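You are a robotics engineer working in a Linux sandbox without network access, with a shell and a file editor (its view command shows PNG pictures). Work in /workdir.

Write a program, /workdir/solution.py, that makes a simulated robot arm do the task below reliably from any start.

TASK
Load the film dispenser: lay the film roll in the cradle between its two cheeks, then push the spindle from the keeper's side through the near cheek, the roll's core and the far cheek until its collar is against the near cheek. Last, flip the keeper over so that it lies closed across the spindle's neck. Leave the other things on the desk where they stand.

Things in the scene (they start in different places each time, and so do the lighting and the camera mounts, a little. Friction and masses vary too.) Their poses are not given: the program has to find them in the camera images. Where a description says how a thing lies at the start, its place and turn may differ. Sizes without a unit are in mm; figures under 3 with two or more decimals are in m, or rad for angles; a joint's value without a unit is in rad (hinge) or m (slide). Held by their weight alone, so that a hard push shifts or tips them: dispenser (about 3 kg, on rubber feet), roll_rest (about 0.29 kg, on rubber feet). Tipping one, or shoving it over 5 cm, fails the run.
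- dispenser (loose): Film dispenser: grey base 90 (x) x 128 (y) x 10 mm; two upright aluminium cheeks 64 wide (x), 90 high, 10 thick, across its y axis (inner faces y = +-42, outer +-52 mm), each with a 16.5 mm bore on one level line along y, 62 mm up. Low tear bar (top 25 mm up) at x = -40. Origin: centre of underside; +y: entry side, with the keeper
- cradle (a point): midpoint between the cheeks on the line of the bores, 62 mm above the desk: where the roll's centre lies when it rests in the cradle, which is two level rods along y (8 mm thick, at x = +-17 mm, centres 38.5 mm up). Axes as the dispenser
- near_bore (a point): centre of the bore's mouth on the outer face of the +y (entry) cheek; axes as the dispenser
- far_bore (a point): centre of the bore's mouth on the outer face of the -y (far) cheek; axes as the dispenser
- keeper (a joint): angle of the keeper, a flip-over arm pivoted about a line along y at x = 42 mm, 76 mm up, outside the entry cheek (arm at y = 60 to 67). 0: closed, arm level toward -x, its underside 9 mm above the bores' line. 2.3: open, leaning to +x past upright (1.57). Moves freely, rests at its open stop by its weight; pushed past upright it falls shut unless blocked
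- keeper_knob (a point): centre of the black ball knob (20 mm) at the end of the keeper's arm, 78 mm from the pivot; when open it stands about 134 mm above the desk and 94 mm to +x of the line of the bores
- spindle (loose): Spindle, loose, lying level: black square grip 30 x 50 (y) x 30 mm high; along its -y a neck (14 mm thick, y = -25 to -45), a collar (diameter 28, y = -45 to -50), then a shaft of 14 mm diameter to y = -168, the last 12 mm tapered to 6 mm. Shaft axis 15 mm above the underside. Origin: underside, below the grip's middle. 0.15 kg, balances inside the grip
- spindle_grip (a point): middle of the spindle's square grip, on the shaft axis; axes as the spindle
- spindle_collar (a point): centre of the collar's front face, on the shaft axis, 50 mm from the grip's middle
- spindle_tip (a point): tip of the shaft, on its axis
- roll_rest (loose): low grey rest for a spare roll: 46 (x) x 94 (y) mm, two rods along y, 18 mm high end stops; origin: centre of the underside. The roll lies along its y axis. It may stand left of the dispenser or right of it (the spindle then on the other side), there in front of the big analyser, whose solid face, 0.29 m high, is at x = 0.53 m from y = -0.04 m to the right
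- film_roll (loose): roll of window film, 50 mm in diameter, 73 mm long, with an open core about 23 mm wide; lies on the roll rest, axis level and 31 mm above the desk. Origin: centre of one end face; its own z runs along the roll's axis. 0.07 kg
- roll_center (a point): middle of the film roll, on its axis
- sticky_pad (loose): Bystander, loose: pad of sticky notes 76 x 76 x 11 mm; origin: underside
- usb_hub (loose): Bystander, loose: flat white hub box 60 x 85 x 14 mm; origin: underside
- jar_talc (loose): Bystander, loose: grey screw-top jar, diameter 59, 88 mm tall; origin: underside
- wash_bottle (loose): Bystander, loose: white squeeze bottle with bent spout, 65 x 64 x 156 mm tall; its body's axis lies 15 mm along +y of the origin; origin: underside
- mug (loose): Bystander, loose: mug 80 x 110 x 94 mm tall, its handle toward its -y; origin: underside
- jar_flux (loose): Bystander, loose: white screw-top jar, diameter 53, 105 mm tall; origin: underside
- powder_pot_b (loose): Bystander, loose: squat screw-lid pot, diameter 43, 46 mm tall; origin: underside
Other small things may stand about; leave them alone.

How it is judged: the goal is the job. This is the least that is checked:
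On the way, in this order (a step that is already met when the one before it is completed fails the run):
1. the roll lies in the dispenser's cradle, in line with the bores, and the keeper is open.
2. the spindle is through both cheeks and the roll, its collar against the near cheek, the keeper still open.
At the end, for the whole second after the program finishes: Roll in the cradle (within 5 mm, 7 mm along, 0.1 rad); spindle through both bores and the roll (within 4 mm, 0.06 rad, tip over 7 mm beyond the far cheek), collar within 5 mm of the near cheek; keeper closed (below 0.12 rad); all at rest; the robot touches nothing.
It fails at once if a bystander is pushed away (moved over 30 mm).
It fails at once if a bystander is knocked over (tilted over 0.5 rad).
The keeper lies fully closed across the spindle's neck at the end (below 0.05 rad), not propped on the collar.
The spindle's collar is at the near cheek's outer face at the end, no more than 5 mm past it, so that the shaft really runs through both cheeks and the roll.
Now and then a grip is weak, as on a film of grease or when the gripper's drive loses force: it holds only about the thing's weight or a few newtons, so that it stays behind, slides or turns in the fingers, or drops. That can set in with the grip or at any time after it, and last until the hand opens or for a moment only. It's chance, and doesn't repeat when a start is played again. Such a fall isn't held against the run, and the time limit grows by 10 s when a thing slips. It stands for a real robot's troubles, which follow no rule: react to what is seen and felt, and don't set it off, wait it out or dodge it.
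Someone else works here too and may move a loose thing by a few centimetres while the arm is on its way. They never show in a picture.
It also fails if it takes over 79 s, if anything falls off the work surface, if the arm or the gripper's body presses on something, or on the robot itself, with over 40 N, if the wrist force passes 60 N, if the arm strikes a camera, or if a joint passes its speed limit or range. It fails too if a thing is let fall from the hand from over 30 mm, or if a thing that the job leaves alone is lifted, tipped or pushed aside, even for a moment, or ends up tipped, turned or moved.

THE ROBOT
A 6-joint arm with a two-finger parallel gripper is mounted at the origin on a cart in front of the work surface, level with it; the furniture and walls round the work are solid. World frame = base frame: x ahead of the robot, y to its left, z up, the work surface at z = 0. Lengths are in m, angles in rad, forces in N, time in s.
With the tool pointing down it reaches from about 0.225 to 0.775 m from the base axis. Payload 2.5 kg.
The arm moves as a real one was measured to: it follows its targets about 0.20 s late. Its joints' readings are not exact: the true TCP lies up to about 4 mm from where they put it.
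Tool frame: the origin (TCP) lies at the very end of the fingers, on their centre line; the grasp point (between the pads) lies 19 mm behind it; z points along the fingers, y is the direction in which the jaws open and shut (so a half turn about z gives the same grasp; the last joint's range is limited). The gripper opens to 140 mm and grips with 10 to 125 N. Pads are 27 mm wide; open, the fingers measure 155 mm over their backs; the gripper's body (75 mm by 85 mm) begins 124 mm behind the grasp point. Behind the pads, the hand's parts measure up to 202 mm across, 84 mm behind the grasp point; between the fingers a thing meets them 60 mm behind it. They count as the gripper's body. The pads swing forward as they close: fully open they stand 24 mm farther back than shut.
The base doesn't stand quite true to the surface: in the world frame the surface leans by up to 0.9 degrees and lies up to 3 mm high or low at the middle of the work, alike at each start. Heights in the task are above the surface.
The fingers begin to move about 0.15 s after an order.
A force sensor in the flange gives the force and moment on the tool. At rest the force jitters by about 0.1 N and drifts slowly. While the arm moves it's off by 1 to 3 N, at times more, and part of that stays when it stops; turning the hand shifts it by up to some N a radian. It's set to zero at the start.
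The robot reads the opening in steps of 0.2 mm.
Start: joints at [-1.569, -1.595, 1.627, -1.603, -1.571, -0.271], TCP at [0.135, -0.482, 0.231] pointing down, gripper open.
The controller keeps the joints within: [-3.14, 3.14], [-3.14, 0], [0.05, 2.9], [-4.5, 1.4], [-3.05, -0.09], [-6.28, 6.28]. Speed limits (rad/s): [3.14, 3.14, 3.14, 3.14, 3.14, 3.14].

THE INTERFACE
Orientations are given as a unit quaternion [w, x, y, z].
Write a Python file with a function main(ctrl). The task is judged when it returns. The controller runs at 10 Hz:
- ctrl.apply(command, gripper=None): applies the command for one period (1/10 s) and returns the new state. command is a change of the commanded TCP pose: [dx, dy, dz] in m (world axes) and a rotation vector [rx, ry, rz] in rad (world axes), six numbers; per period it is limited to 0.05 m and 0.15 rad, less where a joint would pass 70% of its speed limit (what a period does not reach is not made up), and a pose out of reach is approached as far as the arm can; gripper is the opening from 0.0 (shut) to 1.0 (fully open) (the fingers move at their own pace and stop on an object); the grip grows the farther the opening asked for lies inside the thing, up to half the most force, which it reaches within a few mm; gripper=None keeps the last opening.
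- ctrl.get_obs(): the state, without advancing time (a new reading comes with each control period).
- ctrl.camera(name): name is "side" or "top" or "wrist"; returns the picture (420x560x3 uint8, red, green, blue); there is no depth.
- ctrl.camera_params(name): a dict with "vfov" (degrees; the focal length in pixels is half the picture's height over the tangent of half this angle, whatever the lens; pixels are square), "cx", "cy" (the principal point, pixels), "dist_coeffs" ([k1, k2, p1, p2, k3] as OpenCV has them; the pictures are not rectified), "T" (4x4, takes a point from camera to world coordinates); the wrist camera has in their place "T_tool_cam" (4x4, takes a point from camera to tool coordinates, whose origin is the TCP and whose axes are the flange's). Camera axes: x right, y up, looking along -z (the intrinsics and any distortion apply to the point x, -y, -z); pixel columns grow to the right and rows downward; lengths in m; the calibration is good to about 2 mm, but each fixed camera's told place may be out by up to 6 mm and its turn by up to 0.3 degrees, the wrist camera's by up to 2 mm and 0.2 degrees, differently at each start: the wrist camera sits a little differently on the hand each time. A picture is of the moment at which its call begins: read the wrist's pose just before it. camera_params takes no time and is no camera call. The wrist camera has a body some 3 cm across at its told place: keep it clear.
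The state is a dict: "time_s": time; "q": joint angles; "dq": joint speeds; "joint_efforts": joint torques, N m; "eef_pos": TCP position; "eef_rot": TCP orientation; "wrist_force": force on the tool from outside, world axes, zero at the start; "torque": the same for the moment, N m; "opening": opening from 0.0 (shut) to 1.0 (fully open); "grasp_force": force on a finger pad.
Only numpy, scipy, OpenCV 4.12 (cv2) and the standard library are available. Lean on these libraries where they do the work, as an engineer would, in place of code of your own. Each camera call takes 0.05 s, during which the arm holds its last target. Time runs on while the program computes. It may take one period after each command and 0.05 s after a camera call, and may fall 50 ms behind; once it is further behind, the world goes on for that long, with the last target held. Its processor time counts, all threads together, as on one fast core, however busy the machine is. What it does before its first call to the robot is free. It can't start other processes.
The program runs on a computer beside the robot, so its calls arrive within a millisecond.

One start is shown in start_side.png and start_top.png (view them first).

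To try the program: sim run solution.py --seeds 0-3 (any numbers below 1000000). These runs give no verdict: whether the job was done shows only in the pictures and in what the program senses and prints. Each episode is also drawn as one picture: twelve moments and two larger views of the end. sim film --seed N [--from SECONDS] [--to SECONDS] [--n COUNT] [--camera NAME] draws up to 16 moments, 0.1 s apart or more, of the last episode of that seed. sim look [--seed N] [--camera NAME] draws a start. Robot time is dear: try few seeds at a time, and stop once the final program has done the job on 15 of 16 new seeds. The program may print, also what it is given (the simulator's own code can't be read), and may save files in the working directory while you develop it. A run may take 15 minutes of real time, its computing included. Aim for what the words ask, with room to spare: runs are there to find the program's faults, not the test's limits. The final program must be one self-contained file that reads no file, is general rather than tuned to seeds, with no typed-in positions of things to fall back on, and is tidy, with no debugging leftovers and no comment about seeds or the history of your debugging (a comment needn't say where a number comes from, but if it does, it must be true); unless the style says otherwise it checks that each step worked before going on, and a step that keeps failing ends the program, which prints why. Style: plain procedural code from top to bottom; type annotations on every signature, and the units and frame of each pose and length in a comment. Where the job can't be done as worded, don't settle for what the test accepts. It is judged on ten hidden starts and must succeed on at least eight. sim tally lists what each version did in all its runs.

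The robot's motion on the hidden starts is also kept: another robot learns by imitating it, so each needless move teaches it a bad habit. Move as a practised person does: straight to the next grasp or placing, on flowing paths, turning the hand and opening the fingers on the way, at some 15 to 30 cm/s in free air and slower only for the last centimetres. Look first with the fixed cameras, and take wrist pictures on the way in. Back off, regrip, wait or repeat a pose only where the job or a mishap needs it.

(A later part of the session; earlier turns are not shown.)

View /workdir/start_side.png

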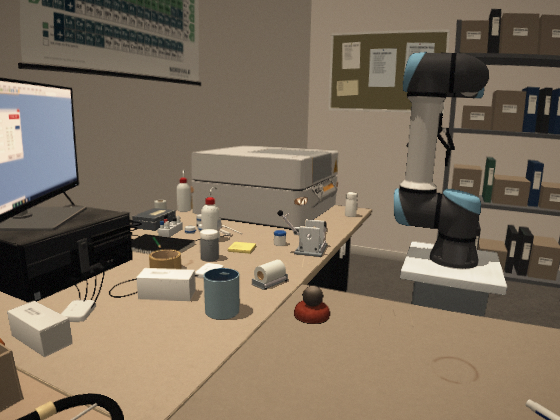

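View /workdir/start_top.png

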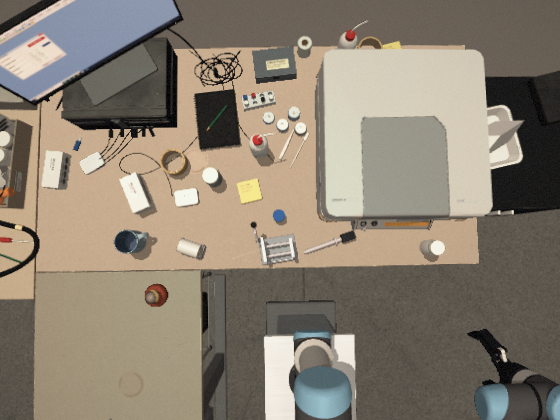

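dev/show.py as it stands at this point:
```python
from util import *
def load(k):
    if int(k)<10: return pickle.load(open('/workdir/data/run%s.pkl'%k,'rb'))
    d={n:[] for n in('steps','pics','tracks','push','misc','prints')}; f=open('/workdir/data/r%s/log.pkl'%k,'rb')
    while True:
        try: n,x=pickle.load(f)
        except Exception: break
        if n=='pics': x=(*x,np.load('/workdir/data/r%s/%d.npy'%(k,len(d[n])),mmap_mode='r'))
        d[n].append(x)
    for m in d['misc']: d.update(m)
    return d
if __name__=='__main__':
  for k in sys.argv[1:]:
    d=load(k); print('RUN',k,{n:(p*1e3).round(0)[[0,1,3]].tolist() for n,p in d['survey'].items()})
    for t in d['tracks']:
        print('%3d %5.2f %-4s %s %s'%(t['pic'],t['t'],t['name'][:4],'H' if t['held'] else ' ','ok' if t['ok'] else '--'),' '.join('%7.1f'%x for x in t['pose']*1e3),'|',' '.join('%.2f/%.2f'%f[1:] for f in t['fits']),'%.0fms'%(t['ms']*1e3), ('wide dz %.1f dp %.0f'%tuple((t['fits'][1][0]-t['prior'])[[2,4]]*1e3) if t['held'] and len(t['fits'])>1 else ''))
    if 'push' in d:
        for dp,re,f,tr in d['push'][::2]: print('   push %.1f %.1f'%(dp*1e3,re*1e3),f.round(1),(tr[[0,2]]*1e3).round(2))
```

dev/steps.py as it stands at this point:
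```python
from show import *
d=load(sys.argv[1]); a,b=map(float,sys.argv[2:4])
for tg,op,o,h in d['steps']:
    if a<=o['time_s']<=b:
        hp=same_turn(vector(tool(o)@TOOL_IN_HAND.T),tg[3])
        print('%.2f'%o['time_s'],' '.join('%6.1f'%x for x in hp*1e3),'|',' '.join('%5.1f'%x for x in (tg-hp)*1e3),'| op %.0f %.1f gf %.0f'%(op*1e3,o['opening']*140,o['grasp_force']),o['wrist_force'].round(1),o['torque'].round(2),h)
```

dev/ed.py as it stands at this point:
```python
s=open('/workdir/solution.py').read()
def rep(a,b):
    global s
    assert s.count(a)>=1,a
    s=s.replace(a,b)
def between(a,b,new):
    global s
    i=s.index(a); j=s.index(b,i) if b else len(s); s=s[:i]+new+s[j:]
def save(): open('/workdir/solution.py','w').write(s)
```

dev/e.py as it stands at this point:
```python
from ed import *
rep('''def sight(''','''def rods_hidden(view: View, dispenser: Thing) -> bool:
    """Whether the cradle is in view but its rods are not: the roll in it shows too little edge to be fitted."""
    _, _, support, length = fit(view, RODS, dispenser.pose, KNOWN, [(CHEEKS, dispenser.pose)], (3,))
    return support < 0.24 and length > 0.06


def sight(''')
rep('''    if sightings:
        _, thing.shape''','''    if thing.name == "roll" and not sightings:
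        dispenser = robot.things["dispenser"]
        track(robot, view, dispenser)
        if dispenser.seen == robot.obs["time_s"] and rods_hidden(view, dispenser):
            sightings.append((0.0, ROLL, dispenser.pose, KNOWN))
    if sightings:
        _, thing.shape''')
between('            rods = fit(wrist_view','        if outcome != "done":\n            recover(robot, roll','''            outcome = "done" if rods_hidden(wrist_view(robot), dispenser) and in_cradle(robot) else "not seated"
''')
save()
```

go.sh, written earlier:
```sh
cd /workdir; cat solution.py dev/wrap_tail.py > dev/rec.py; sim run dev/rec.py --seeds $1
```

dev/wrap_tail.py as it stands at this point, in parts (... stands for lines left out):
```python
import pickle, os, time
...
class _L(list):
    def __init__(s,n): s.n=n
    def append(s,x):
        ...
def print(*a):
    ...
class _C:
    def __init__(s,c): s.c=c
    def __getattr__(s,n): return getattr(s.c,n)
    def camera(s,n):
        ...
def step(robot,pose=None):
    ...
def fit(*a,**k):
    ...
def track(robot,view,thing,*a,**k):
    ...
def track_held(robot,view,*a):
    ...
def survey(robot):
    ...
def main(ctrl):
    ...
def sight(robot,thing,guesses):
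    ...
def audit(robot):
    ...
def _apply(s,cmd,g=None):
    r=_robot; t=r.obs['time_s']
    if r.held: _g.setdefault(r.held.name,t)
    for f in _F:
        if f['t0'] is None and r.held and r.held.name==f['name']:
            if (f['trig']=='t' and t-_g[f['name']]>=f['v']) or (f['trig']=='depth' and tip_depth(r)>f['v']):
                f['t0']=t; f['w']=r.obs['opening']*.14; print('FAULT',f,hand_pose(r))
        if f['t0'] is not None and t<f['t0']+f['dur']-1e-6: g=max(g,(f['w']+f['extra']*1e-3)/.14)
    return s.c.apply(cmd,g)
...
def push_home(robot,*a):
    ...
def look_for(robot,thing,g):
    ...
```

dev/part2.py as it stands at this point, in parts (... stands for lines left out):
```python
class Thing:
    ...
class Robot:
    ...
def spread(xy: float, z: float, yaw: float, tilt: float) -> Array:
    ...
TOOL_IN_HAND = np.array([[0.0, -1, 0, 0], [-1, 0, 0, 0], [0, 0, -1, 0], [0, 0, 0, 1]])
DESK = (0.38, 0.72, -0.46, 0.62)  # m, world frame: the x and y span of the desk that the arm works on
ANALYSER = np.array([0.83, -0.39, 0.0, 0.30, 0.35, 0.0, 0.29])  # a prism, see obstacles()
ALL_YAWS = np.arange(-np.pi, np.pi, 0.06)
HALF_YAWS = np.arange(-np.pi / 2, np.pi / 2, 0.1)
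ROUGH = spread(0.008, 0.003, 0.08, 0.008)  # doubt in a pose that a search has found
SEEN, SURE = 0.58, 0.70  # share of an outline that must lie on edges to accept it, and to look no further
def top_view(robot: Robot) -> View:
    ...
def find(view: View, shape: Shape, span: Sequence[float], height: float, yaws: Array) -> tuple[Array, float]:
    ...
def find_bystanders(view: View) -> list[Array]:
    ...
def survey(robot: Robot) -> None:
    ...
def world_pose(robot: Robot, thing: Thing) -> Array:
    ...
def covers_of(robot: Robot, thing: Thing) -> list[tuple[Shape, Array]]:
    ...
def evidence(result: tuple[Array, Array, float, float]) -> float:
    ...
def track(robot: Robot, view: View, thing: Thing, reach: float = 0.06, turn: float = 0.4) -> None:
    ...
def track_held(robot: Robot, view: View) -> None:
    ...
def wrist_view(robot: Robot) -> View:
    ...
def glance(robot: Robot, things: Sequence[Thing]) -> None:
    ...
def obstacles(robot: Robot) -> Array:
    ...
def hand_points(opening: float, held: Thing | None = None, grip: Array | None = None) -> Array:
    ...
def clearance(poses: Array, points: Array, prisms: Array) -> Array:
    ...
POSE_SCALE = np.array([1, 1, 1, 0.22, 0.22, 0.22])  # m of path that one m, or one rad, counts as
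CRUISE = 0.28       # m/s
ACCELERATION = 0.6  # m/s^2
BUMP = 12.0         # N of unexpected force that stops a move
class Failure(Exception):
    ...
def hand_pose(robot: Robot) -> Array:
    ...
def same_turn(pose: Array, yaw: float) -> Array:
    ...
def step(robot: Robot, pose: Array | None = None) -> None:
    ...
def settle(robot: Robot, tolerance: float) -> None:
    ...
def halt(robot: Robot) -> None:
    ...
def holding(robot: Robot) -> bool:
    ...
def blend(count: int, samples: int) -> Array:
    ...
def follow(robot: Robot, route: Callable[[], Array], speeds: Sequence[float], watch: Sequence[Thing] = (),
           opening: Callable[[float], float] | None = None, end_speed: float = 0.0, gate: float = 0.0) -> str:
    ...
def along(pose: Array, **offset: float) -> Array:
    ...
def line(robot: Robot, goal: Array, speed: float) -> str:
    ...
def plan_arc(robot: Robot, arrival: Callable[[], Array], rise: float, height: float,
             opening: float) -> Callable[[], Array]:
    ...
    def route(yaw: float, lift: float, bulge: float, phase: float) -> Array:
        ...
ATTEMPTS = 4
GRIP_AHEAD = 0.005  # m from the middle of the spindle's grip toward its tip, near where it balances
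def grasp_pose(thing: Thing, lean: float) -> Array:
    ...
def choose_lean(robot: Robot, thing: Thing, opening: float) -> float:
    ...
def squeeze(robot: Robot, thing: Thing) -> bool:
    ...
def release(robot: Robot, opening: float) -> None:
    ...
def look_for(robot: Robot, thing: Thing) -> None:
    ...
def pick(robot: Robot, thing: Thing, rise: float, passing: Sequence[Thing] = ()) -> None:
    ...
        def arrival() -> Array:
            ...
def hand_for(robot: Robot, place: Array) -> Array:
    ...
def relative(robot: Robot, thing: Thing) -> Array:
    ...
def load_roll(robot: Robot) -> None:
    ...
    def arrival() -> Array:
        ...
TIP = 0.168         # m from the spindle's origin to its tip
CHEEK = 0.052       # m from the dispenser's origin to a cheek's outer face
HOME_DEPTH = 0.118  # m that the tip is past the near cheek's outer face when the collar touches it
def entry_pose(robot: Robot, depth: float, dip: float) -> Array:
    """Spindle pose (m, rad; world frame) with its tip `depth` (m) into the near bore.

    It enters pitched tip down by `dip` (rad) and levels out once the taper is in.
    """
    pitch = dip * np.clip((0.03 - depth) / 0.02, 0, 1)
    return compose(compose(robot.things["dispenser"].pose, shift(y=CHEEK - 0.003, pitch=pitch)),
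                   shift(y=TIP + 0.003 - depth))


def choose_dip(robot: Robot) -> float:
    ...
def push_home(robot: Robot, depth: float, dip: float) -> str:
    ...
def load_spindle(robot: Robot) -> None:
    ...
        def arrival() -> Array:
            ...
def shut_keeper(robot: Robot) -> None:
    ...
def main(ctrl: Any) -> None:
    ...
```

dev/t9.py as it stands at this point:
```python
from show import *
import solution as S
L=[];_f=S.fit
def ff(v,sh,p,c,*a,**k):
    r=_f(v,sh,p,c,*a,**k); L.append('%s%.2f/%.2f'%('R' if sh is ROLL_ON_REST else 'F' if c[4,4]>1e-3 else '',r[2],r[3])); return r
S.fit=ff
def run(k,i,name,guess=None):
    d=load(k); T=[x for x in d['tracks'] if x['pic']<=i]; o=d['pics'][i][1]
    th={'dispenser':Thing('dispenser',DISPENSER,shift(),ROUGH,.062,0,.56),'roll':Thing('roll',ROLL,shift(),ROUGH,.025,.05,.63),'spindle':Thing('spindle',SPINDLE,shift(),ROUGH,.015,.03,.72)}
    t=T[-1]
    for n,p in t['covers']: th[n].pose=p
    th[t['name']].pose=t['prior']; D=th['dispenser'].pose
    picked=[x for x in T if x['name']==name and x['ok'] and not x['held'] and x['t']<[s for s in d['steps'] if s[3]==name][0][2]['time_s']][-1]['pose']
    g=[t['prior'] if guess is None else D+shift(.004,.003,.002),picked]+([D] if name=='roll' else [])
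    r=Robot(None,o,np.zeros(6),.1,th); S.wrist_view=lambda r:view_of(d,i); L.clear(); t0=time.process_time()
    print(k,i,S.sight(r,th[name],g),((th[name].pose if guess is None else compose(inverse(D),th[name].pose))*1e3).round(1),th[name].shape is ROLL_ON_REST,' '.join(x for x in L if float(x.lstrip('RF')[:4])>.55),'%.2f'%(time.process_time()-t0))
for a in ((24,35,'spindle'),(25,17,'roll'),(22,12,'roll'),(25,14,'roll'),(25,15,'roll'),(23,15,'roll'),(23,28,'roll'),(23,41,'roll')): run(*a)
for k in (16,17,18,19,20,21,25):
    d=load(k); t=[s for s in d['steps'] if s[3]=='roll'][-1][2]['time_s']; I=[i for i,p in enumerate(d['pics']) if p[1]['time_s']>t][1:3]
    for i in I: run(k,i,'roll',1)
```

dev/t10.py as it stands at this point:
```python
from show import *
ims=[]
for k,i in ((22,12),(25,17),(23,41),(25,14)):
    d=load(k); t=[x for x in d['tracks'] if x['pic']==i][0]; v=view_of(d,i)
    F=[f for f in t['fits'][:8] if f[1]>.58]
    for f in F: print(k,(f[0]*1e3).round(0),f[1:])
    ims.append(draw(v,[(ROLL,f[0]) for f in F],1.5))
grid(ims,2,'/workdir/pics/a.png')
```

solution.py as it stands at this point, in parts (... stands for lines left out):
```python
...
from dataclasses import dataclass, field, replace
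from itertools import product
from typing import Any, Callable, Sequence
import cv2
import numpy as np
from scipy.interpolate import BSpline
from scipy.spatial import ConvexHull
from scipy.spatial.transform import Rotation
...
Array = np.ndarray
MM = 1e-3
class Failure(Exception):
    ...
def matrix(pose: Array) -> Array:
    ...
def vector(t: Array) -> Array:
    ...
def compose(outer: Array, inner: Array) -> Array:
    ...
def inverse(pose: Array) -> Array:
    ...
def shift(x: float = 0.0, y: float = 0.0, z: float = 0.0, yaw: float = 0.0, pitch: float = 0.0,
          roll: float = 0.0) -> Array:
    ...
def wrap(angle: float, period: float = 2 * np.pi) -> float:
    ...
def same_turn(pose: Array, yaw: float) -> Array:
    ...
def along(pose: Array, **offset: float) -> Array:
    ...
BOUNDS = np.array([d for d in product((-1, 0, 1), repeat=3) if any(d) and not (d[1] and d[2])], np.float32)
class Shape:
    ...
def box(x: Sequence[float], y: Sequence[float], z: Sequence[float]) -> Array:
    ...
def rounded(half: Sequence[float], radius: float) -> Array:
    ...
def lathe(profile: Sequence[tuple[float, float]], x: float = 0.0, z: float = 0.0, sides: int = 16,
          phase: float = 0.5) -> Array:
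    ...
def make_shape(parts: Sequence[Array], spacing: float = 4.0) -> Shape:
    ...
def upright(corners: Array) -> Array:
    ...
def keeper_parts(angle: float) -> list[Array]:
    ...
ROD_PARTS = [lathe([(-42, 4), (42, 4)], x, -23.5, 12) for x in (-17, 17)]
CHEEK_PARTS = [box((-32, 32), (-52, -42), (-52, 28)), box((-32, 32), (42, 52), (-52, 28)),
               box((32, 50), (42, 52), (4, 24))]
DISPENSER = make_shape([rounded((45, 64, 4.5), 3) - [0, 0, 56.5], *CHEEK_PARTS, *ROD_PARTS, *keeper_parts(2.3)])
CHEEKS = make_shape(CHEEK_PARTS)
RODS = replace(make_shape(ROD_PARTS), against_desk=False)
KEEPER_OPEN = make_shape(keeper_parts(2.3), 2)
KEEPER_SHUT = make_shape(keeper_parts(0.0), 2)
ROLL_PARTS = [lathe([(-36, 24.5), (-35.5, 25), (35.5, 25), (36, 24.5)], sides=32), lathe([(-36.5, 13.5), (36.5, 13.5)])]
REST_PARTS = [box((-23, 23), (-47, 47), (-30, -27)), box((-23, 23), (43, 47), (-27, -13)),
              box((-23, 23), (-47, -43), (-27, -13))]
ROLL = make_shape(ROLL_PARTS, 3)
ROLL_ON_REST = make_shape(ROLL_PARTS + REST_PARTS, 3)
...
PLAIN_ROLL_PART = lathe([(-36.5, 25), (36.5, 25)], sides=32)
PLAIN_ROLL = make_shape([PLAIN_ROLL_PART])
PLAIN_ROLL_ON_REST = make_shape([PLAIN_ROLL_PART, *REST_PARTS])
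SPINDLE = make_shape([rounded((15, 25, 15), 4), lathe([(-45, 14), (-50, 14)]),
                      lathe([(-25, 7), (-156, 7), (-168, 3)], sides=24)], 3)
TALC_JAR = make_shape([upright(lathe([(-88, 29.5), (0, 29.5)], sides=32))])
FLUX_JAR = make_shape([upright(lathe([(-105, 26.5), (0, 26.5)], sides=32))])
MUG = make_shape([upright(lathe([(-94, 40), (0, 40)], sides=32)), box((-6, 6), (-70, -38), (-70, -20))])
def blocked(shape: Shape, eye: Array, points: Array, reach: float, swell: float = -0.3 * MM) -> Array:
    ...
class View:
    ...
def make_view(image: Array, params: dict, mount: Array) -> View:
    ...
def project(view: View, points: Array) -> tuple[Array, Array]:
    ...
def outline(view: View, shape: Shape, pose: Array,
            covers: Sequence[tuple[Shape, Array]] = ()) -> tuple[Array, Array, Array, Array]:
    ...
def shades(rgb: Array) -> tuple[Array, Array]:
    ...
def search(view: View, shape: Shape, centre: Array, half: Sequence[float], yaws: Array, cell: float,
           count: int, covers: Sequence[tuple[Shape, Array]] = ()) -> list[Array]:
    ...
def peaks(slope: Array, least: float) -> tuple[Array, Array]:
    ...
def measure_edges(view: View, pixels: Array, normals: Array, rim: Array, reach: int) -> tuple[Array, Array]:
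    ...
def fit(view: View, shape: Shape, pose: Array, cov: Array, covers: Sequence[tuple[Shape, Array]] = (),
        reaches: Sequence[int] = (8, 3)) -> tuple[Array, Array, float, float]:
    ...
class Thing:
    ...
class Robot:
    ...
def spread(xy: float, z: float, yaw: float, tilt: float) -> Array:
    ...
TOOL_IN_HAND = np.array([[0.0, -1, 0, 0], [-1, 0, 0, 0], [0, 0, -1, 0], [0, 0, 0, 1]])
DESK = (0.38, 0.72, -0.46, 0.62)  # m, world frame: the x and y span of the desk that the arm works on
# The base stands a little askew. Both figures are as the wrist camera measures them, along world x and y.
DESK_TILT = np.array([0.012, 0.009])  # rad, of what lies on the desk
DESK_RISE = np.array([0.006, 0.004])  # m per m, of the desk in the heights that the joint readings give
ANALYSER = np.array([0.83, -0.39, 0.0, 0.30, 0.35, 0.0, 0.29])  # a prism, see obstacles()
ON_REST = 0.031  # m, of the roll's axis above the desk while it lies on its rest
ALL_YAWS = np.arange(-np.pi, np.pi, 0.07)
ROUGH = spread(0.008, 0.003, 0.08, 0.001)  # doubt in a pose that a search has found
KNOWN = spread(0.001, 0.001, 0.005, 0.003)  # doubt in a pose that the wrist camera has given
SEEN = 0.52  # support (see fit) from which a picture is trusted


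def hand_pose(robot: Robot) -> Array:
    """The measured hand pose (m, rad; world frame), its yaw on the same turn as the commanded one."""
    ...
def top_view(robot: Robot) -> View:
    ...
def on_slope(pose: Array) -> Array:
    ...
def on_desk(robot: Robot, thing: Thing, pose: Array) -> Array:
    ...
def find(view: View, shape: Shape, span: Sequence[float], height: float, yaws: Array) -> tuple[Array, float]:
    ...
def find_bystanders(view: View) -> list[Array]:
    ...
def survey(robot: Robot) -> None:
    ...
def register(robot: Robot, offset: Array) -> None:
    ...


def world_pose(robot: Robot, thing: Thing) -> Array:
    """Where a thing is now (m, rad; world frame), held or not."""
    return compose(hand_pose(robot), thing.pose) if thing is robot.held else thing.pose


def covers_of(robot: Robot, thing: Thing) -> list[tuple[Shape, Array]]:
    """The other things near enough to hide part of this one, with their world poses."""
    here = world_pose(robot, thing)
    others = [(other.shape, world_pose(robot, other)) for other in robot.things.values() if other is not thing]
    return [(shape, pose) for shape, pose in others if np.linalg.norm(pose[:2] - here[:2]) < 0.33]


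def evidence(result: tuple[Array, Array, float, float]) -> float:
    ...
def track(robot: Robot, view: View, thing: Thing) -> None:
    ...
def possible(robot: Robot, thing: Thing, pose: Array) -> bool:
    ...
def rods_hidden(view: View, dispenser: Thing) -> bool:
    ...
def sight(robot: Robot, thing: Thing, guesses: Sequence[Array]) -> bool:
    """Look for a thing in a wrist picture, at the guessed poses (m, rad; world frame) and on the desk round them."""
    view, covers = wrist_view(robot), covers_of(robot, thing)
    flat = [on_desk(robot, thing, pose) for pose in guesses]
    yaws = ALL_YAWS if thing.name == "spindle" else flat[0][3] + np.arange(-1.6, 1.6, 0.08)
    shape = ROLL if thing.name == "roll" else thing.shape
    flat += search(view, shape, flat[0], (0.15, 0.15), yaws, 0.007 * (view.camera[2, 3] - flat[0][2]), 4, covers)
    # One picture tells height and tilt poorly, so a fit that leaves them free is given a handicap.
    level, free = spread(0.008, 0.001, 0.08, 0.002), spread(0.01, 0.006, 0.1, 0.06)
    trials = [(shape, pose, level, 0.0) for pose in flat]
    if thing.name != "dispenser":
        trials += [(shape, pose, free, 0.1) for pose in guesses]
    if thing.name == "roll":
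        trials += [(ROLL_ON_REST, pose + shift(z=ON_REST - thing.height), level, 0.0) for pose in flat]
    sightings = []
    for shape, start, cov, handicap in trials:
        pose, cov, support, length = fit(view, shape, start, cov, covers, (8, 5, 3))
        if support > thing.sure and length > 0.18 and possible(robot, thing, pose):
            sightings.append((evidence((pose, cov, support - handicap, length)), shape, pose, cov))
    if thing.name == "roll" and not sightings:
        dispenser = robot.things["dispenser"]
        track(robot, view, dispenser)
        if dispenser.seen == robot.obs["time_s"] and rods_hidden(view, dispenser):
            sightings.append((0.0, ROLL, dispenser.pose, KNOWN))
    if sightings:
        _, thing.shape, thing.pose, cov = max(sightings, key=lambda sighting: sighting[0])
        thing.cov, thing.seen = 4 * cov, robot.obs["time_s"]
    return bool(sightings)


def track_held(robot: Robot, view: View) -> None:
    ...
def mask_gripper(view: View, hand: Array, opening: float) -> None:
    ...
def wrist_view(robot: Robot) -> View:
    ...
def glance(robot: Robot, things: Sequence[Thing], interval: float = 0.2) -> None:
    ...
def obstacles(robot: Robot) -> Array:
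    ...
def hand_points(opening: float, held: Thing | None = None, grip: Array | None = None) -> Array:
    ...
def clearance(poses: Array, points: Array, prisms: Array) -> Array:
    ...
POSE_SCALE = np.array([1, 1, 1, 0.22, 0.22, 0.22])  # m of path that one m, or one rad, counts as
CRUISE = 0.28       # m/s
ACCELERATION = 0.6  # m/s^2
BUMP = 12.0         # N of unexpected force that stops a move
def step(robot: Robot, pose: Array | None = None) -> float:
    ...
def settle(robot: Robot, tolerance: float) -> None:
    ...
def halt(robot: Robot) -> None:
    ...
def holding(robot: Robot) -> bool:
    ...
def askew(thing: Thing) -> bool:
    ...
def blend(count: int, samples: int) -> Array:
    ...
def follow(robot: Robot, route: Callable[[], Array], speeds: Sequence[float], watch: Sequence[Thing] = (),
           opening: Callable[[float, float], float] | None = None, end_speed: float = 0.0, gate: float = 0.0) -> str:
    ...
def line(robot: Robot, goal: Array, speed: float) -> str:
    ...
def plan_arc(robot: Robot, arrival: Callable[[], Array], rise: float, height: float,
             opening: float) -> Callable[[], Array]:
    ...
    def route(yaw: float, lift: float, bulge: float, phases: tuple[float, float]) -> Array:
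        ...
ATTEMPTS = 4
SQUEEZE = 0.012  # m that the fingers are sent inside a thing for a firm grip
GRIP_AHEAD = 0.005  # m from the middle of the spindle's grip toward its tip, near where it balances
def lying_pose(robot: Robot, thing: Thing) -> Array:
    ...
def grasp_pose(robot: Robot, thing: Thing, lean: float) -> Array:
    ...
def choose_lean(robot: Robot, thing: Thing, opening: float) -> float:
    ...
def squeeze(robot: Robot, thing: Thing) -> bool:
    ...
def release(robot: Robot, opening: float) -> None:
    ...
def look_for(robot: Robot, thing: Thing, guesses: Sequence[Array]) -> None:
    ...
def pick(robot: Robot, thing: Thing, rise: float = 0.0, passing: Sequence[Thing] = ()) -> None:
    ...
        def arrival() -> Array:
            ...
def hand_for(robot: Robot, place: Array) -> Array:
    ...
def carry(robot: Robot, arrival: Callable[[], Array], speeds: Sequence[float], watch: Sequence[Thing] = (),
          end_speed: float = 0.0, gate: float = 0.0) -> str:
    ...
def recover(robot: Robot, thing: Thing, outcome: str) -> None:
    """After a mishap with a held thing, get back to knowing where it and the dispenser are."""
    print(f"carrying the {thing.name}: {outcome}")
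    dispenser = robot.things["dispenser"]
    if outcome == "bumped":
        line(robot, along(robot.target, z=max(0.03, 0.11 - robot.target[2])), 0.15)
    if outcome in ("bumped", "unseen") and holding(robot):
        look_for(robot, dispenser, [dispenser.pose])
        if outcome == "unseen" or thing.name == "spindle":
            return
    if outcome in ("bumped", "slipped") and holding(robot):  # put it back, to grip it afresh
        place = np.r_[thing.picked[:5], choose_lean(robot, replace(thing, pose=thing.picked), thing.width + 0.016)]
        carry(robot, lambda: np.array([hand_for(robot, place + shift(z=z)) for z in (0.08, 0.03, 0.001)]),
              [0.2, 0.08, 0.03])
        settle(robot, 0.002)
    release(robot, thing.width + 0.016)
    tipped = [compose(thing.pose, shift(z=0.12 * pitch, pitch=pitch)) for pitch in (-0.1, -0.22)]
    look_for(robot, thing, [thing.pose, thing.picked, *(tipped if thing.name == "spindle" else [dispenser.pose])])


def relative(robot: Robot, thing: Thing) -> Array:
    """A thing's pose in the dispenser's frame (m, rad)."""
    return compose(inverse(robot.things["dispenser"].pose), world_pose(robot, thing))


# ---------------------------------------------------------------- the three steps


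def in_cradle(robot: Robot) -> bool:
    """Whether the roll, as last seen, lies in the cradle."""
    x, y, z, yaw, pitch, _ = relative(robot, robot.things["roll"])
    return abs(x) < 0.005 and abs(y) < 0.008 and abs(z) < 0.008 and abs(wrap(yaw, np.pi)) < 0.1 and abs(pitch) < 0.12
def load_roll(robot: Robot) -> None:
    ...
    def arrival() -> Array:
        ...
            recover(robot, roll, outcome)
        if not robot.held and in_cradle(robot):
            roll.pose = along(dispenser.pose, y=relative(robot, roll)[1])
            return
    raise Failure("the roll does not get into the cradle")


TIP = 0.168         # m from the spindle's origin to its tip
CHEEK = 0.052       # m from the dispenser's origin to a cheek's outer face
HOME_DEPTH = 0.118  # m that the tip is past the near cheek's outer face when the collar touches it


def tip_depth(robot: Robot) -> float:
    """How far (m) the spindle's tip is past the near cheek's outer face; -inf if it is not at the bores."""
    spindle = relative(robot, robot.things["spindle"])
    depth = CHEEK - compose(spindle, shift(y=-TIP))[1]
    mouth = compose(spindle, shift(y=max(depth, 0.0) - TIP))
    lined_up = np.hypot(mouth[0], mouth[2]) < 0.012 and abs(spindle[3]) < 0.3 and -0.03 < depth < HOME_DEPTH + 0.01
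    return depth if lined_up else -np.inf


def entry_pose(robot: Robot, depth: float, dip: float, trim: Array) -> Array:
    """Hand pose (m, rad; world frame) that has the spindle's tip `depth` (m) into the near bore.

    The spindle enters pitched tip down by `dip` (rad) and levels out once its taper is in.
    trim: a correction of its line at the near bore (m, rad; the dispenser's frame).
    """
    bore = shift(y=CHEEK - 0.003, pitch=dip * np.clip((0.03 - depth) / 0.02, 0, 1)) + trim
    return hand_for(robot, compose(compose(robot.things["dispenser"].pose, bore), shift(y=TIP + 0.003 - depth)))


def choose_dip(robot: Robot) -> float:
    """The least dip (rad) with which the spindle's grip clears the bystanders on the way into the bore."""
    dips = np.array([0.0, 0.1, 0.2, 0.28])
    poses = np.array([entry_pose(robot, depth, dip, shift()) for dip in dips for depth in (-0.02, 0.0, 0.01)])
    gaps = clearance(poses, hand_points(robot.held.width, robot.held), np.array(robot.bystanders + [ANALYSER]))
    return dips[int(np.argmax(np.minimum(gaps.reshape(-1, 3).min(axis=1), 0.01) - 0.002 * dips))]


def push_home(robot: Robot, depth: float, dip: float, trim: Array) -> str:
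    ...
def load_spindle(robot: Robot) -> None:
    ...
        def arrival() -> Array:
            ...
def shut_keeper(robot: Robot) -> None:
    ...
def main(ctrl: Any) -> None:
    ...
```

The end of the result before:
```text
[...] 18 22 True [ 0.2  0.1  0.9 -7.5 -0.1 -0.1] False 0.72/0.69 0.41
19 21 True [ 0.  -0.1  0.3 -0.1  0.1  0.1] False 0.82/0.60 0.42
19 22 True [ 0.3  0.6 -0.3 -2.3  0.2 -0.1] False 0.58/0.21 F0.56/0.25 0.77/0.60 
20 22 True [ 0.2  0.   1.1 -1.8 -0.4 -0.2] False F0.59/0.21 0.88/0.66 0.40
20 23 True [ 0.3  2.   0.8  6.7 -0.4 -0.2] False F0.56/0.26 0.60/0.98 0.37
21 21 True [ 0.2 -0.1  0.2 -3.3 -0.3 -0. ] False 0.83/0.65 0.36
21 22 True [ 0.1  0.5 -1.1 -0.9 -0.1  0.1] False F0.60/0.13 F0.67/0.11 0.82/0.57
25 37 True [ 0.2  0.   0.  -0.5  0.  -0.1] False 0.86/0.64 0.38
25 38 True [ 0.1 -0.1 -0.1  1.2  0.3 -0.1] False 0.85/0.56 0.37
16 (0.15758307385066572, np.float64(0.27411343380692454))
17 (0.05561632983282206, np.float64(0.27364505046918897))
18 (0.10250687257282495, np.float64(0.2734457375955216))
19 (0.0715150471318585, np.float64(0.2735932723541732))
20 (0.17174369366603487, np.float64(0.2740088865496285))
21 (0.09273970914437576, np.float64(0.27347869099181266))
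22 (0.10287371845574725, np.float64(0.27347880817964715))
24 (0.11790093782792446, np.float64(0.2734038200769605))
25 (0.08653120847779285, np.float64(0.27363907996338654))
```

```bash
cd /workdir && sed -i "s/or (f\['trig'\]=='depth' and tip_depth(r)>f\['v'\]):/or (f['trig']=='depth' and tip_depth(r)>f['v']) or (f['trig']=='near' and np.linalg.norm(relative(r,r.held)[:3])<f['v']):/" dev/wrap_tail.py && printf 'roll near 0.055 0.3 5\nspindle depth 0.03 0.6 4\n' > dev/fault && bash dev/go.sh 203; printf 'spindle t 0.9 0.2 3.2\n' > dev/fault && bash dev/go.sh 204
```

```text
seed 203: ran (30.3 s, 1.45 s of it while the program computed)
  peaks (forces smoothed over 0.04 s; joint_speed as a share of its limit): {'wrist_N': 8.04, 'joint_speed': 0.31}; upsets: ['spindle was moved 23 mm at 11.6 s']
  printed:
    record 26
    8.3 FAULT {'name': 'roll', 'trig': 'near', 'v': 0.055, 'dur': 0.3, 'extra': 5.0, 't0': 8.2833, 'w': 0.046765} [ 0.495   0.064   0.087  -0.1027  0.0087 -0.0109]
    19.1 FAULT {'name': 'spindle', 'trig': 'depth', 'v': 0.03, 'dur': 0.6, 'extra': 4.0, 't0': 19.0833, 'w': 0.027462} [ 0.5147  0.2392  0.0502 -0.1089  0.0076 -0.0117]
    19.9 push dropped (-0.007, np.float64(0.0)) 0.0911
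    19.9 carrying the spindle: dropped
    26.5 stopped: the spindle cannot be found
    28.7 AUDIT keeper 0.06 (0.09) spindle [  0.8 128.8   2.7  -6.9   2.4  29.7] 0.22
seed 203 drawn, picture: /workdir/pics/film_26_203.png
1 run
seed 204: ran (26.71 s, 0.36 s of it while the program computed)
  peaks (forces smoothed over 0.04 s; joint_speed as a share of its limit): {'wrist_N': 8.95, 'joint_speed': 0.36}
  printed:
    record 27
    13.8 FAULT {'name': 'spindle', 'trig': 't', 'v': 0.9, 'dur': 0.2, 'extra': 3.2, 't0': 13.8333, 'w': 0.028656} [ 0.468  -0.2172  0.1254 -0.7824  0.0142 -0.1726]
    20.9 push done (-0.007, np.float64(0.0)) 0.1183
    23.8 the dispenser is loaded
    25.3 AUDIT keeper -0.02 (0.57) spindle [ -0.1 102.5  -3.    4.2 -10.9 119. ] 0.86
seed 204 drawn, picture: /workdir/pics/film_27_204.png
1 run
```

```bash
cd /workdir && python3 dev/show.py 26 | cut -c1-200 | tail -22; python3 dev/steps.py 26 8.1 9.6 | cut -c1-150;  python3 dev/steps.py 26 18.9 20.6 | cut -c1-150; python3 dev/show.py 27 | grep "spin H" | cut -c1-170|head -12;python3 dev/steps.py 27 13.7 14.6 | cut -c1-150
```

View /workdir/pics/film_26_203.png

```text
 46 17.68 disp   ok   496.0    63.9    57.7  -103.7     9.1   -12.0 | 0.95/0.10 12ms 
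 47 17.93 spin H ok     0.1     4.7     9.2    -0.3     1.2    29.7 | 0.72/0.39 0.78/0.40 28ms wide dz -1.9 dp 16
 47 17.93 disp   ok   495.9    64.0    57.7  -103.7     9.1   -12.0 | 0.88/0.16 12ms 
 48 18.18 spin H ok     0.1     4.7     9.2    -0.4     1.4    30.6 | 0.72/0.39 0.78/0.39 36ms wide dz -1.7 dp 17
 48 18.18 disp   ok   495.8    64.0    57.7  -104.9     9.2   -12.0 | 0.78/0.20 16ms 
 49 18.43 spin H ok     0.1     4.7     9.1    -0.4     1.5    31.6 | 0.70/0.39 0.75/0.39 36ms wide dz -1.6 dp 15
 49 18.43 disp   ok   495.6    63.9    57.7  -106.6     9.2   -12.0 | 0.74/0.25 20ms 
 50 18.68 spin H ok     0.1     4.7     9.1    -0.4     1.6    32.3 | 0.72/0.38 0.76/0.38 32ms wide dz -1.1 dp 21
 50 18.68 disp   ok   495.5    63.8    57.8  -109.5     9.2   -12.0 | 0.66/0.36 16ms 
 51 18.93 spin H ok     0.1     4.7     9.1    -0.4     1.6    32.7 | 0.74/0.35 0.79/0.35 28ms wide dz -1.6 dp 18
 51 18.93 disp   ok   495.3    64.0    57.9  -112.7     9.0   -12.0 | 0.60/0.57 16ms 
 52 19.18 spin H ok     0.1     4.7     9.0    -0.4     1.7    32.7 | 0.73/0.32 0.78/0.32 32ms wide dz -1.5 dp 19
 52 19.18 disp   ok   495.3    64.1    58.2  -110.6     8.8   -11.9 | 0.66/0.71 20ms 
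 53 19.43 spin H --     0.1     4.7     9.0    -0.4     1.7    32.7 | 0.09/0.29 0.20/0.28 0.19/0.29 0.20/0.28 0.18/0.28 0.15/0.30 0.17/0.35 56ms wide dz 12.2 dp 1
 53 19.43 disp   ok   495.2    64.2    58.4  -109.7     8.5   -11.9 | 0.68/0.73 12ms 
 54 19.68 spin H --     0.1     4.7     9.0    -0.4     1.7    32.7 | 0.25/0.26 0.35/0.26 0.33/0.28 0.35/0.26 0.26/0.25 0.30/0.28 0.34/0.27 100ms wide dz -4.6 dp 36
 54 19.68 disp   ok   495.2    64.3    58.8  -108.9     8.3   -11.9 | 0.79/0.70 20ms 
 55 20.23 spin   --   509.4   192.4    60.0  -109.5     8.5    20.7 | 0.28/0.32 0.00/0.00 0.28/0.32 0.28/0.32 0.42/0.36 0.50/0.39 0.21/0.17 0.48/0.39 0.41/0.33 0.00/0.00 0.44/0.33 0.43/0.34 0ms 
 56 21.77 spin   --   509.4   192.4    60.0  -109.5     8.5    20.7 | 0.36/0.33 0.00/0.00 0.37/0.33 0.36/0.33 0.64/0.41 0.51/0.37 0.77/0.19 0.19/0.25 0.38/0.34 0.00/0.00 0.42/0.35 0.45/0.35 0ms 
 58 23.76 spin   --   509.4   192.4    60.0  -109.5     8.5    20.7 | 0.28/0.22 0.00/0.00 0.30/0.22 0.31/0.22 0.27/0.37 0.16/0.32 0.38/0.09 0.35/0.12 0.39/0.29 0.00/0.00 0.50/0.28 0.58/0.29 0ms 
 60 24.94 spin   --   509.4   192.4    60.0  -109.5     8.5    20.7 | 0.31/0.11 0.00/0.00 0.29/0.10 0.29/0.10 0.21/0.52 0.21/0.53 0.14/0.33 0.24/0.31 0.43/0.18 0.00/0.00 0.46/0.18 0.48/0.19 0ms 
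 62 25.96 spin   --   509.4   192.4    60.0  -109.5     8.5    20.7 | 0.34/0.03 0.00/0.00 0.00/0.00 0.28/0.03 0.25/0.53 0.21/0.53 0.28/0.36 0.16/0.33 0.43/0.07 0.00/0.00 0.43/0.06 0.54/0.04 0ms 
8.13  495.1   64.5  103.6 -101.7    8.5  -11.4 |  -0.1  -0.6 -23.5  -1.3   0.1  -0.0 | op 38 46.8 gf 62 [-0.6  0.7 -0.3] [-0.06  0.    0.02] roll
8.28  495.0   64.0   87.0 -102.7    8.7  -10.9 |  -0.1   0.1 -16.3  -1.5   0.3  -0.6 | op 38 46.8 gf 62 [-0.8  1.4 -1.1] [-0.04 -0.02  0.02] roll
8.38  495.1   64.0   78.1 -103.4    8.8  -11.2 |  -0.0   0.2 -17.3  -0.8   0.2  -0.3 | op 38 46.8 gf 62 [-0.3  1.3 -0.6] [-0.03  0.    0.02] roll
8.53  495.0   64.2   65.9 -103.9    9.0  -11.2 |  -0.1   0.1 -11.3  -0.4   0.2  -0.5 | op 49 51.7 gf 0 [-0.7  1.   0.1] [-0.04  0.    0.02] roll
8.63  495.1   64.2   59.7 -104.1    9.1  -11.5 |  -0.0   0.1 -11.4  -0.2   0.1  -0.1 | op 49 51.7 gf 0 [-0.5  1.3  0.6] [-0.03  0.    0.01] roll
8.78  495.0   64.3   51.7 -104.3    9.3  -11.4 |  -0.0   0.0  -6.9  -0.8   0.2  -0.3 | op 49 51.7 gf 0 [-0.7  1.  -0.6] [-0.03 -0.01  0.01] roll
8.88  495.1   64.3   48.1 -104.6    9.4  -11.7 |  -0.1   0.0  -4.5  -0.5   0.1   0.0 | op 49 49.4 gf 1 [0.6 1.  0.8] [-0.09 -0.62  0.03] roll
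8.98  495.3   64.3   45.7 -105.0    9.4  -12.4 |  -0.3   0.1  -2.2  -0.2   0.0   0.7 | op 49 49.4 gf 2 [-0.2  1.8  3.1] [-0.01 -0.22  0.04] roll
9.08  495.3   64.3   44.6 -105.0    9.5  -12.6 |  -0.3   0.0  -1.0  -0.2   0.0   0.9 | op 49 49.4 gf 2 [-0.1  1.6  3.3] [ 0.03 -0.2   0.03] roll
9.18  495.4   64.3   44.1 -105.1    9.5  -12.7 |  -0.4   0.0  -0.6  -0.1   0.0   1.0 | op 66 49.4 gf 2 [-0.3  1.5  3.2] [ 0.03 -0.16  0.02] None
9.28  495.1   64.3   43.7 -105.1    9.5  -11.9 |  -0.1  -0.0  -0.2  -0.1  -0.0   0.2 | op 66 59.1 gf 0 [-0.9  1.3 -0.4] [-0.03  0.02  0.02] None
9.43  494.9   64.3   43.8 -105.2    9.6  -11.5 |  -0.0  -0.0   5.7  -0.4  -0.1  -0.2 | op 66 66.1 gf 0 [-0.7  1.2 -0.3] [-0.03 -0.01  0.02] None
9.53  494.7   64.3   47.0 -105.7    9.5  -10.9 |  -0.0  -0.1  18.5  -4.8   0.0  -0.7 | op 66 66.1 gf 0 [-1.   1.6 -1.4] [-0.03  0.    0.01] None
18.93  515.6  249.7   50.2 -107.3    7.6  -11.6 |  -1.3 -14.8   0.1  -1.8   0.0  -0.4 | op 18 27.5 gf 62 [-0.8  2.3 -1.7] [ 0.02 -0.01  0.04] spindle
19.08  514.7  239.2   50.2 -108.9    7.6  -11.7 |  -1.0 -13.0   0.1  -3.4  -0.2  -0.3 | op 18 27.5 gf 62 [-0.7  1.4 -1.9] [ 0.01 -0.    0.03] spindle
19.18  514.0  232.4   50.1 -110.2    7.5  -11.6 |  -1.4 -15.1   0.1  -2.1  -0.1  -0.4 | op 18 27.5 gf 62 [-0.3  1.5 -1.8] [ 0.02 -0.02  0.03] spindle
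19.33  513.1  221.6   50.2 -111.6    7.4  -12.0 |  -1.8 -13.2   0.2   1.4  -0.3   0.0 | op 18 31.4 gf 0 [-0.1  1.3 -0.1] [-0.02 -0.01  0.03] spindle
19.43  512.3  214.6   50.3 -111.0    7.3  -12.0 |  -1.9 -15.2   0.1   0.8  -0.2   0.1 | op 18 31.4 gf 0 [-1.3  1.3 -0.3] [-0.01  0.    0.02] spindle
19.58  511.0  204.0   50.4 -110.5    7.1  -12.0 |  -1.6 -11.4   0.2   1.1  -0.3   0.0 | op 18 31.4 gf 0 [-0.   1.3 -0.2] [-0.03  0.01  0.03] spindle
19.68  510.2  198.0   50.5 -110.0    7.0  -12.0 |  -1.3  -9.8   0.2   0.6  -0.2   0.0 | op 18 31.4 gf 0 [-0.9  1.3 -0.1] [-0.04 -0.02  0.03] spindle
19.83  509.3  191.0   50.7 -109.5    6.9  -12.0 |  -0.9  -5.7   0.4   1.0  -0.3   0.1 | op 18 31.4 gf 0 [-0.7  1.5 -0.2] [-0.04  0.    0.03] spindle
19.93  508.8  187.8   50.9 -109.1    6.8  -12.0 |  -0.8  -5.7   0.3   0.5  -0.2   0.1 | op 18 21.5 gf 0 [-0.6  1.3 -0.5] [-0.03  0.    0.03] spindle
20.03  508.4  184.9   51.1 -108.8    6.7  -12.0 |  -0.4  -2.8   0.1   0.2  -0.1   0.0 | op 46 17.9 gf 0 [-1.4  1.  -0.3] [-0.06 -0.01  0.01] None
20.13  508.2  183.3   51.1 -108.7    6.6  -12.0 |  -0.2  -1.1   0.1   0.1  -0.0   0.0 | op 46 27.9 gf 0 [-0.7  1.  -0.3] [-0.05  0.    0.02] None
20.23  508.1  182.6   51.2 -108.6    6.6  -11.9 |  -0.1  -0.4   0.0   0.0  -0.0  -0.0 | op 46 45.8 gf 0 [-0.7  1.3 -0.1] [-0.04 -0.    0.03] None
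20.48  508.0  182.2   51.5 -108.6    6.6  -11.7 |  -0.0  -0.1   5.7  -0.0   0.0  -0.2 | op 46 46.0 gf 0 [-0.6  1.8 -0.3] [-0.03  0.    0.02] None
20.57  507.8  182.1   54.6 -108.6    6.5  -11.2 |  -0.0  -0.1  18.5   0.0   0.1  -0.8 | op 46 46.0 gf 0 [-0.8  1.4 -1.4] [-0.02  0.01  0.02] None
 31 13.03 spin H ok    -0.0     4.4     4.5     0.5     0.0   126.0 | 0.86/0.40 0.87/0.40 28ms wide dz -1.3 dp 7
 32 13.48 spin H ok    -0.0     4.4     4.4     0.5     0.1   133.5 | 0.86/0.40 0.86/0.41 28ms wide dz -1.1 dp 8
 33 13.93 spin H ok    -0.1     4.5     4.4     0.2     0.1   133.4 | 0.78/0.41 0.78/0.41 24ms wide dz -1.1 dp 5
 34 14.38 spin H ok    -0.1     4.5     4.4     0.2     0.2   134.1 | 0.78/0.41 0.79/0.41 35ms wide dz -1.4 dp 5
 35 14.83 spin H ok    -0.0     4.5     4.3     0.1     0.2   135.2 | 0.73/0.41 0.75/0.41 16ms wide dz -1.2 dp 9
 36 15.08 spin H ok     0.0     4.4     4.3    -0.1     0.3   136.3 | 0.70/0.41 0.72/0.41 24ms wide dz -1.2 dp 6
 37 15.33 spin H ok     0.0     4.5     4.3     0.1     0.3   138.9 | 0.63/0.41 0.64/0.41 36ms wide dz -1.1 dp 7
 38 15.58 spin H ok    -0.0     4.5     4.2     0.4     0.4   139.6 | 0.60/0.41 0.61/0.41 0.52/0.42 0.62/0.42 0.45/0.43 0.41/0.42 0.63/0.41 108ms wide dz -1.5 dp 8
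 39 15.83 spin H ok    -0.0     4.5     4.2     0.6     0.5   139.7 | 0.59/0.41 0.64/0.41 0.48/0.42 0.63/0.42 0.46/0.43 0.43/0.41 0.64/0.41 118ms wide dz -1.9 dp 13
 40 16.08 spin H ok    -0.1     4.5     4.1     0.7     0.6   139.7 | 0.60/0.41 0.67/0.41 0.57/0.42 0.66/0.41 0.51/0.42 0.46/0.41 0.67/0.41 104ms wide dz -2.0 dp 13
 41 16.33 spin H ok    -0.1     4.5     4.1     0.8     0.7   138.0 | 0.70/0.41 0.79/0.41 32ms wide dz -2.0 dp 23
 42 16.58 spin H ok    -0.1     4.5     4.1     0.8     0.9   137.4 | 0.74/0.41 0.81/0.41 40ms wide dz -2.0 dp 24
13.73  471.3 -235.3  107.5 -815.4   14.3 -180.1 |  -7.6  36.3  33.8  65.0  -0.0  14.9 | op 18 28.7 gf 60 [ 0.2 -1.3 -2.4] [ 0.06  0.3  -0.03] spindle
13.83  468.0 -217.2  125.4 -782.4   14.2 -172.6 |  -7.3  43.8  23.7  66.0  -0.1  15.5 | op 18 28.7 gf 60 [ 0.9 -0.8 -1.5] [ 0.13  0.27 -0.01] spindle
13.93  464.8 -193.9  138.7 -747.1   14.2 -164.6 |  -6.7  47.1  15.1  63.4  -0.2  15.3 | op 18 28.7 gf 60 [ 0.1 -0.5 -1.6] [ 0.21  0.26 -0.01] spindle
14.08  460.6 -160.2  149.7 -701.8   14.0 -153.8 |  -4.9  40.2   6.7  49.6  -0.3  12.1 | op 18 32.0 gf 14 [-0.1 -0.  -1.1] [ 0.18  0.29 -0.01] spindle
14.18  458.3 -138.4  153.4 -675.1   13.9 -146.9 |  -5.4  52.2   4.3  61.0  -0.3  14.3 | op 18 32.0 gf 14 [ 0.1 -1.1 -1.9] [ 0.05  0.28 -0.02] spindle
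14.28  456.1 -111.1  155.7 -643.6   13.8 -139.2 |  -5.2  52.1   2.1  59.3  -0.4  13.8 | op 18 28.7 gf 61 [ 0.6  0.4 -1.8] [0.22 0.26 0.01] spindle
14.38  454.0  -82.8  157.0 -611.5   13.8 -131.6 |  -4.3  50.9   1.0  57.0  -0.5  13.3 | op 18 28.7 gf 61 [-0.3  0.7 -1. ] [ 0.19  0.26 -0.  ] spindle
14.53  451.4  -46.2  157.7 -570.5   13.5 -121.9 |  -2.5  41.5   0.5  45.8  -0.5  10.6 | op 18 28.7 gf 61 [ 0.1 -0.4 -2.3] [ 0.12  0.28 -0.01] spindle
```

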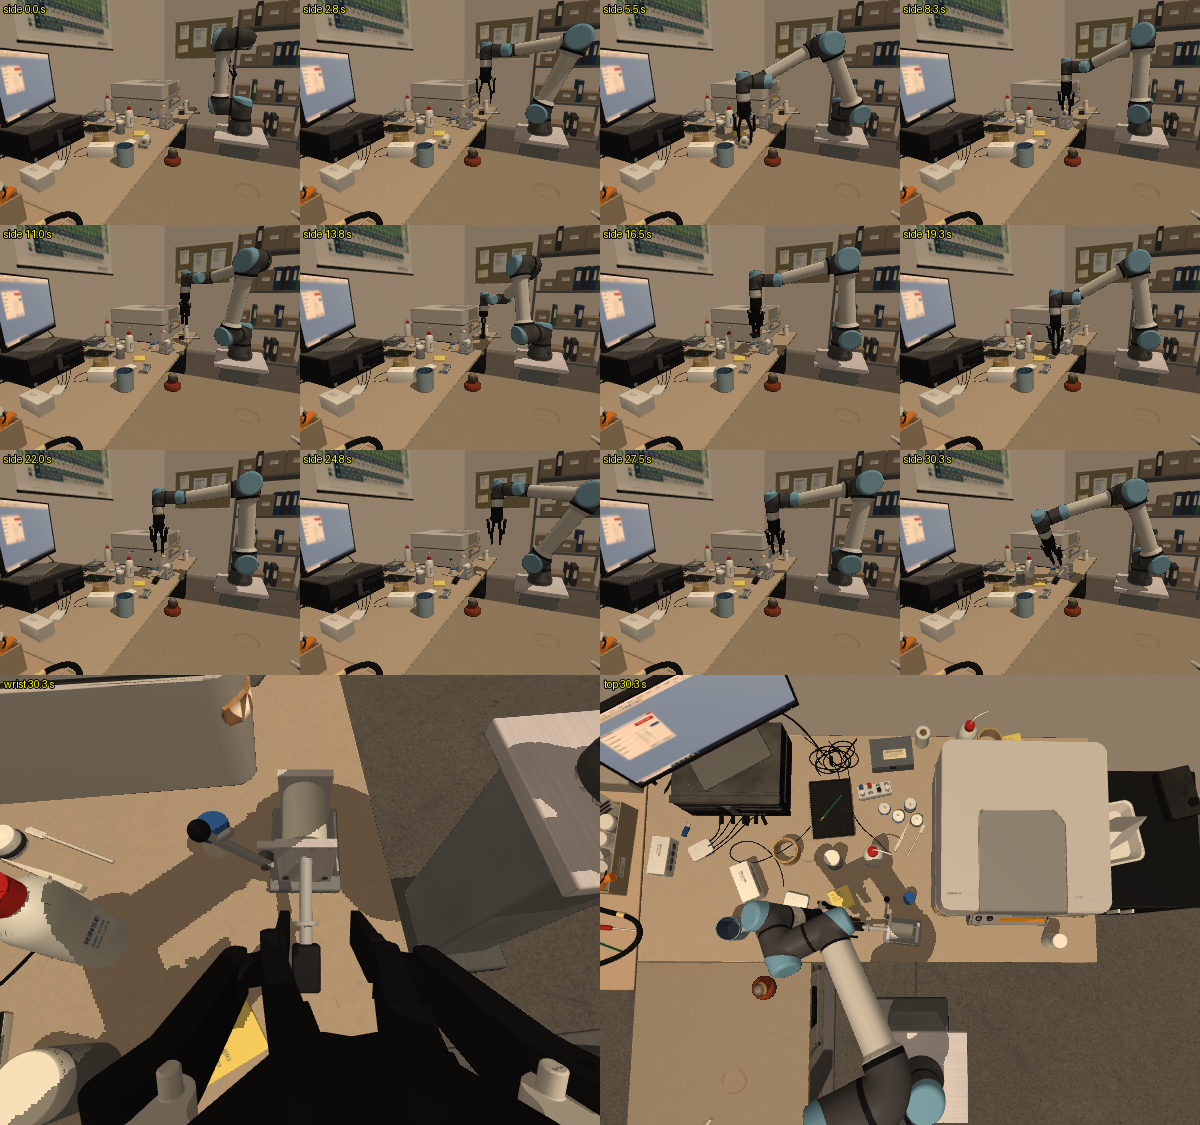

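```bash
cd /workdir/dev && cat > e.py <<'EOF'
import ed
from ed import *
def cut(a,b):
    s=ed.s; t=s[s.index(a):s.index(b,s.index(a))]; rep(t,''); return t
consts=cut('TIP = 0.168','def tip_depth(').rstrip()+'\n'
td=cut('def tip_depth(','def entry_pose(')
rel=cut('def relative(','# ---------------------------------------------------------------- the three')
rep('ALL_YAWS = np.arange(-np.pi, np.pi, 0.07)\n',consts+'ALL_YAWS = np.arange(-np.pi, np.pi, 0.07)\n')
rep('def covers_of(',rel+td+'''def in_bore(robot: Robot, depth: float, offset: Array) -> Array:
    """Spindle pose (m, rad; world frame) with its tip `depth` (m) past the near cheek's outer face.

    offset: of its line from the bores', at the near bore (m, rad; the dispenser's frame).
    """
    bore = compose(robot.things["dispenser"].pose, shift(y=CHEEK - 0.003) + offset)
    return compose(bore, shift(y=TIP + 0.003 - depth))


def covers_of(''')
between('    bore = shift(y=CHEEK - 0.003, pitch','def choose_dip','''    pitch = dip * np.clip((0.03 - depth) / 0.02, 0, 1)
    return hand_for(robot, in_bore(robot, depth, trim + shift(pitch=pitch)))


''')
rep('''    sightings = []
''','''    if thing.name == "spindle" and np.isfinite(tip_depth(robot)):  # it may hang in the near bore, and pivot there
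        for depth, pitch in product(np.arange(0.01, HOME_DEPTH, 0.012), (-0.05, -0.17, -0.29)):
            pose = in_bore(robot, depth, shift(pitch=pitch))
            play = np.array([in_bore(robot, depth + d, shift(yaw=y, pitch=pitch + p)) - pose
                             for d, y, p in np.diag([0.008, 0.04, 0.08])])
            trials.append((shape, pose, play.T @ play + np.diag([1e-6] * 5 + [0.01]), 0.0))
    sightings = []
''')
between('    tipped = [compose','# ---------------------------------------------------------------- the three','''    look_for(robot, thing, [thing.pose, thing.picked])


''')
save()
EOF
python3 e.py; cat > t9b.py <<'EOF'
exec(open('t9.py').read().split('for a in ((24')[0])
for i in (55,56): run(26,i,'spindle')
ims=[]
EOF
sed -i 's/    print(k,i,S.sight/    global TH; TH=th\n    print(k,i,S.sight/' t9.py; cat > t9b.py <<'EOF'
exec(open('t9.py').read().split('for a in ((24')[0])
ims=[]
for i in (55,56):
    run(26,i,'spindle'); print(compose(inverse(TH['dispenser'].pose),TH['spindle'].pose)); ims.append(draw(view_of(load(26),i),[(SPINDLE,TH['spindle'].pose)],2.5,(700,800),(290,200)))
grid(ims,2,'/workdir/pics/a.png')
EOF
python3 t9b.py
```

View /workdir/pics/a.png

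```text
26 55 True [ 513.3  225.3   19.7 -112.7 -334.9  -19.6] False F0.77/0.37 F0.79/0.38 F0.79/0.38 F0.56/0.36 1.28
[ 0.      0.1617 -0.0404  0.0005 -0.3432 -0.007 ]
26 56 True [ 513.4  225.7   20.2 -114.4 -325.1  -12.8] False 0.64/0.41 0.77/0.19 F0.74/0.40 F0.74/0.40 F0.74/0.40 F0.74/0.40 F0.57/0.39 1.18
[ 0.0001  0.1621 -0.0399 -0.0013 -0.3335 -0.0002]
```

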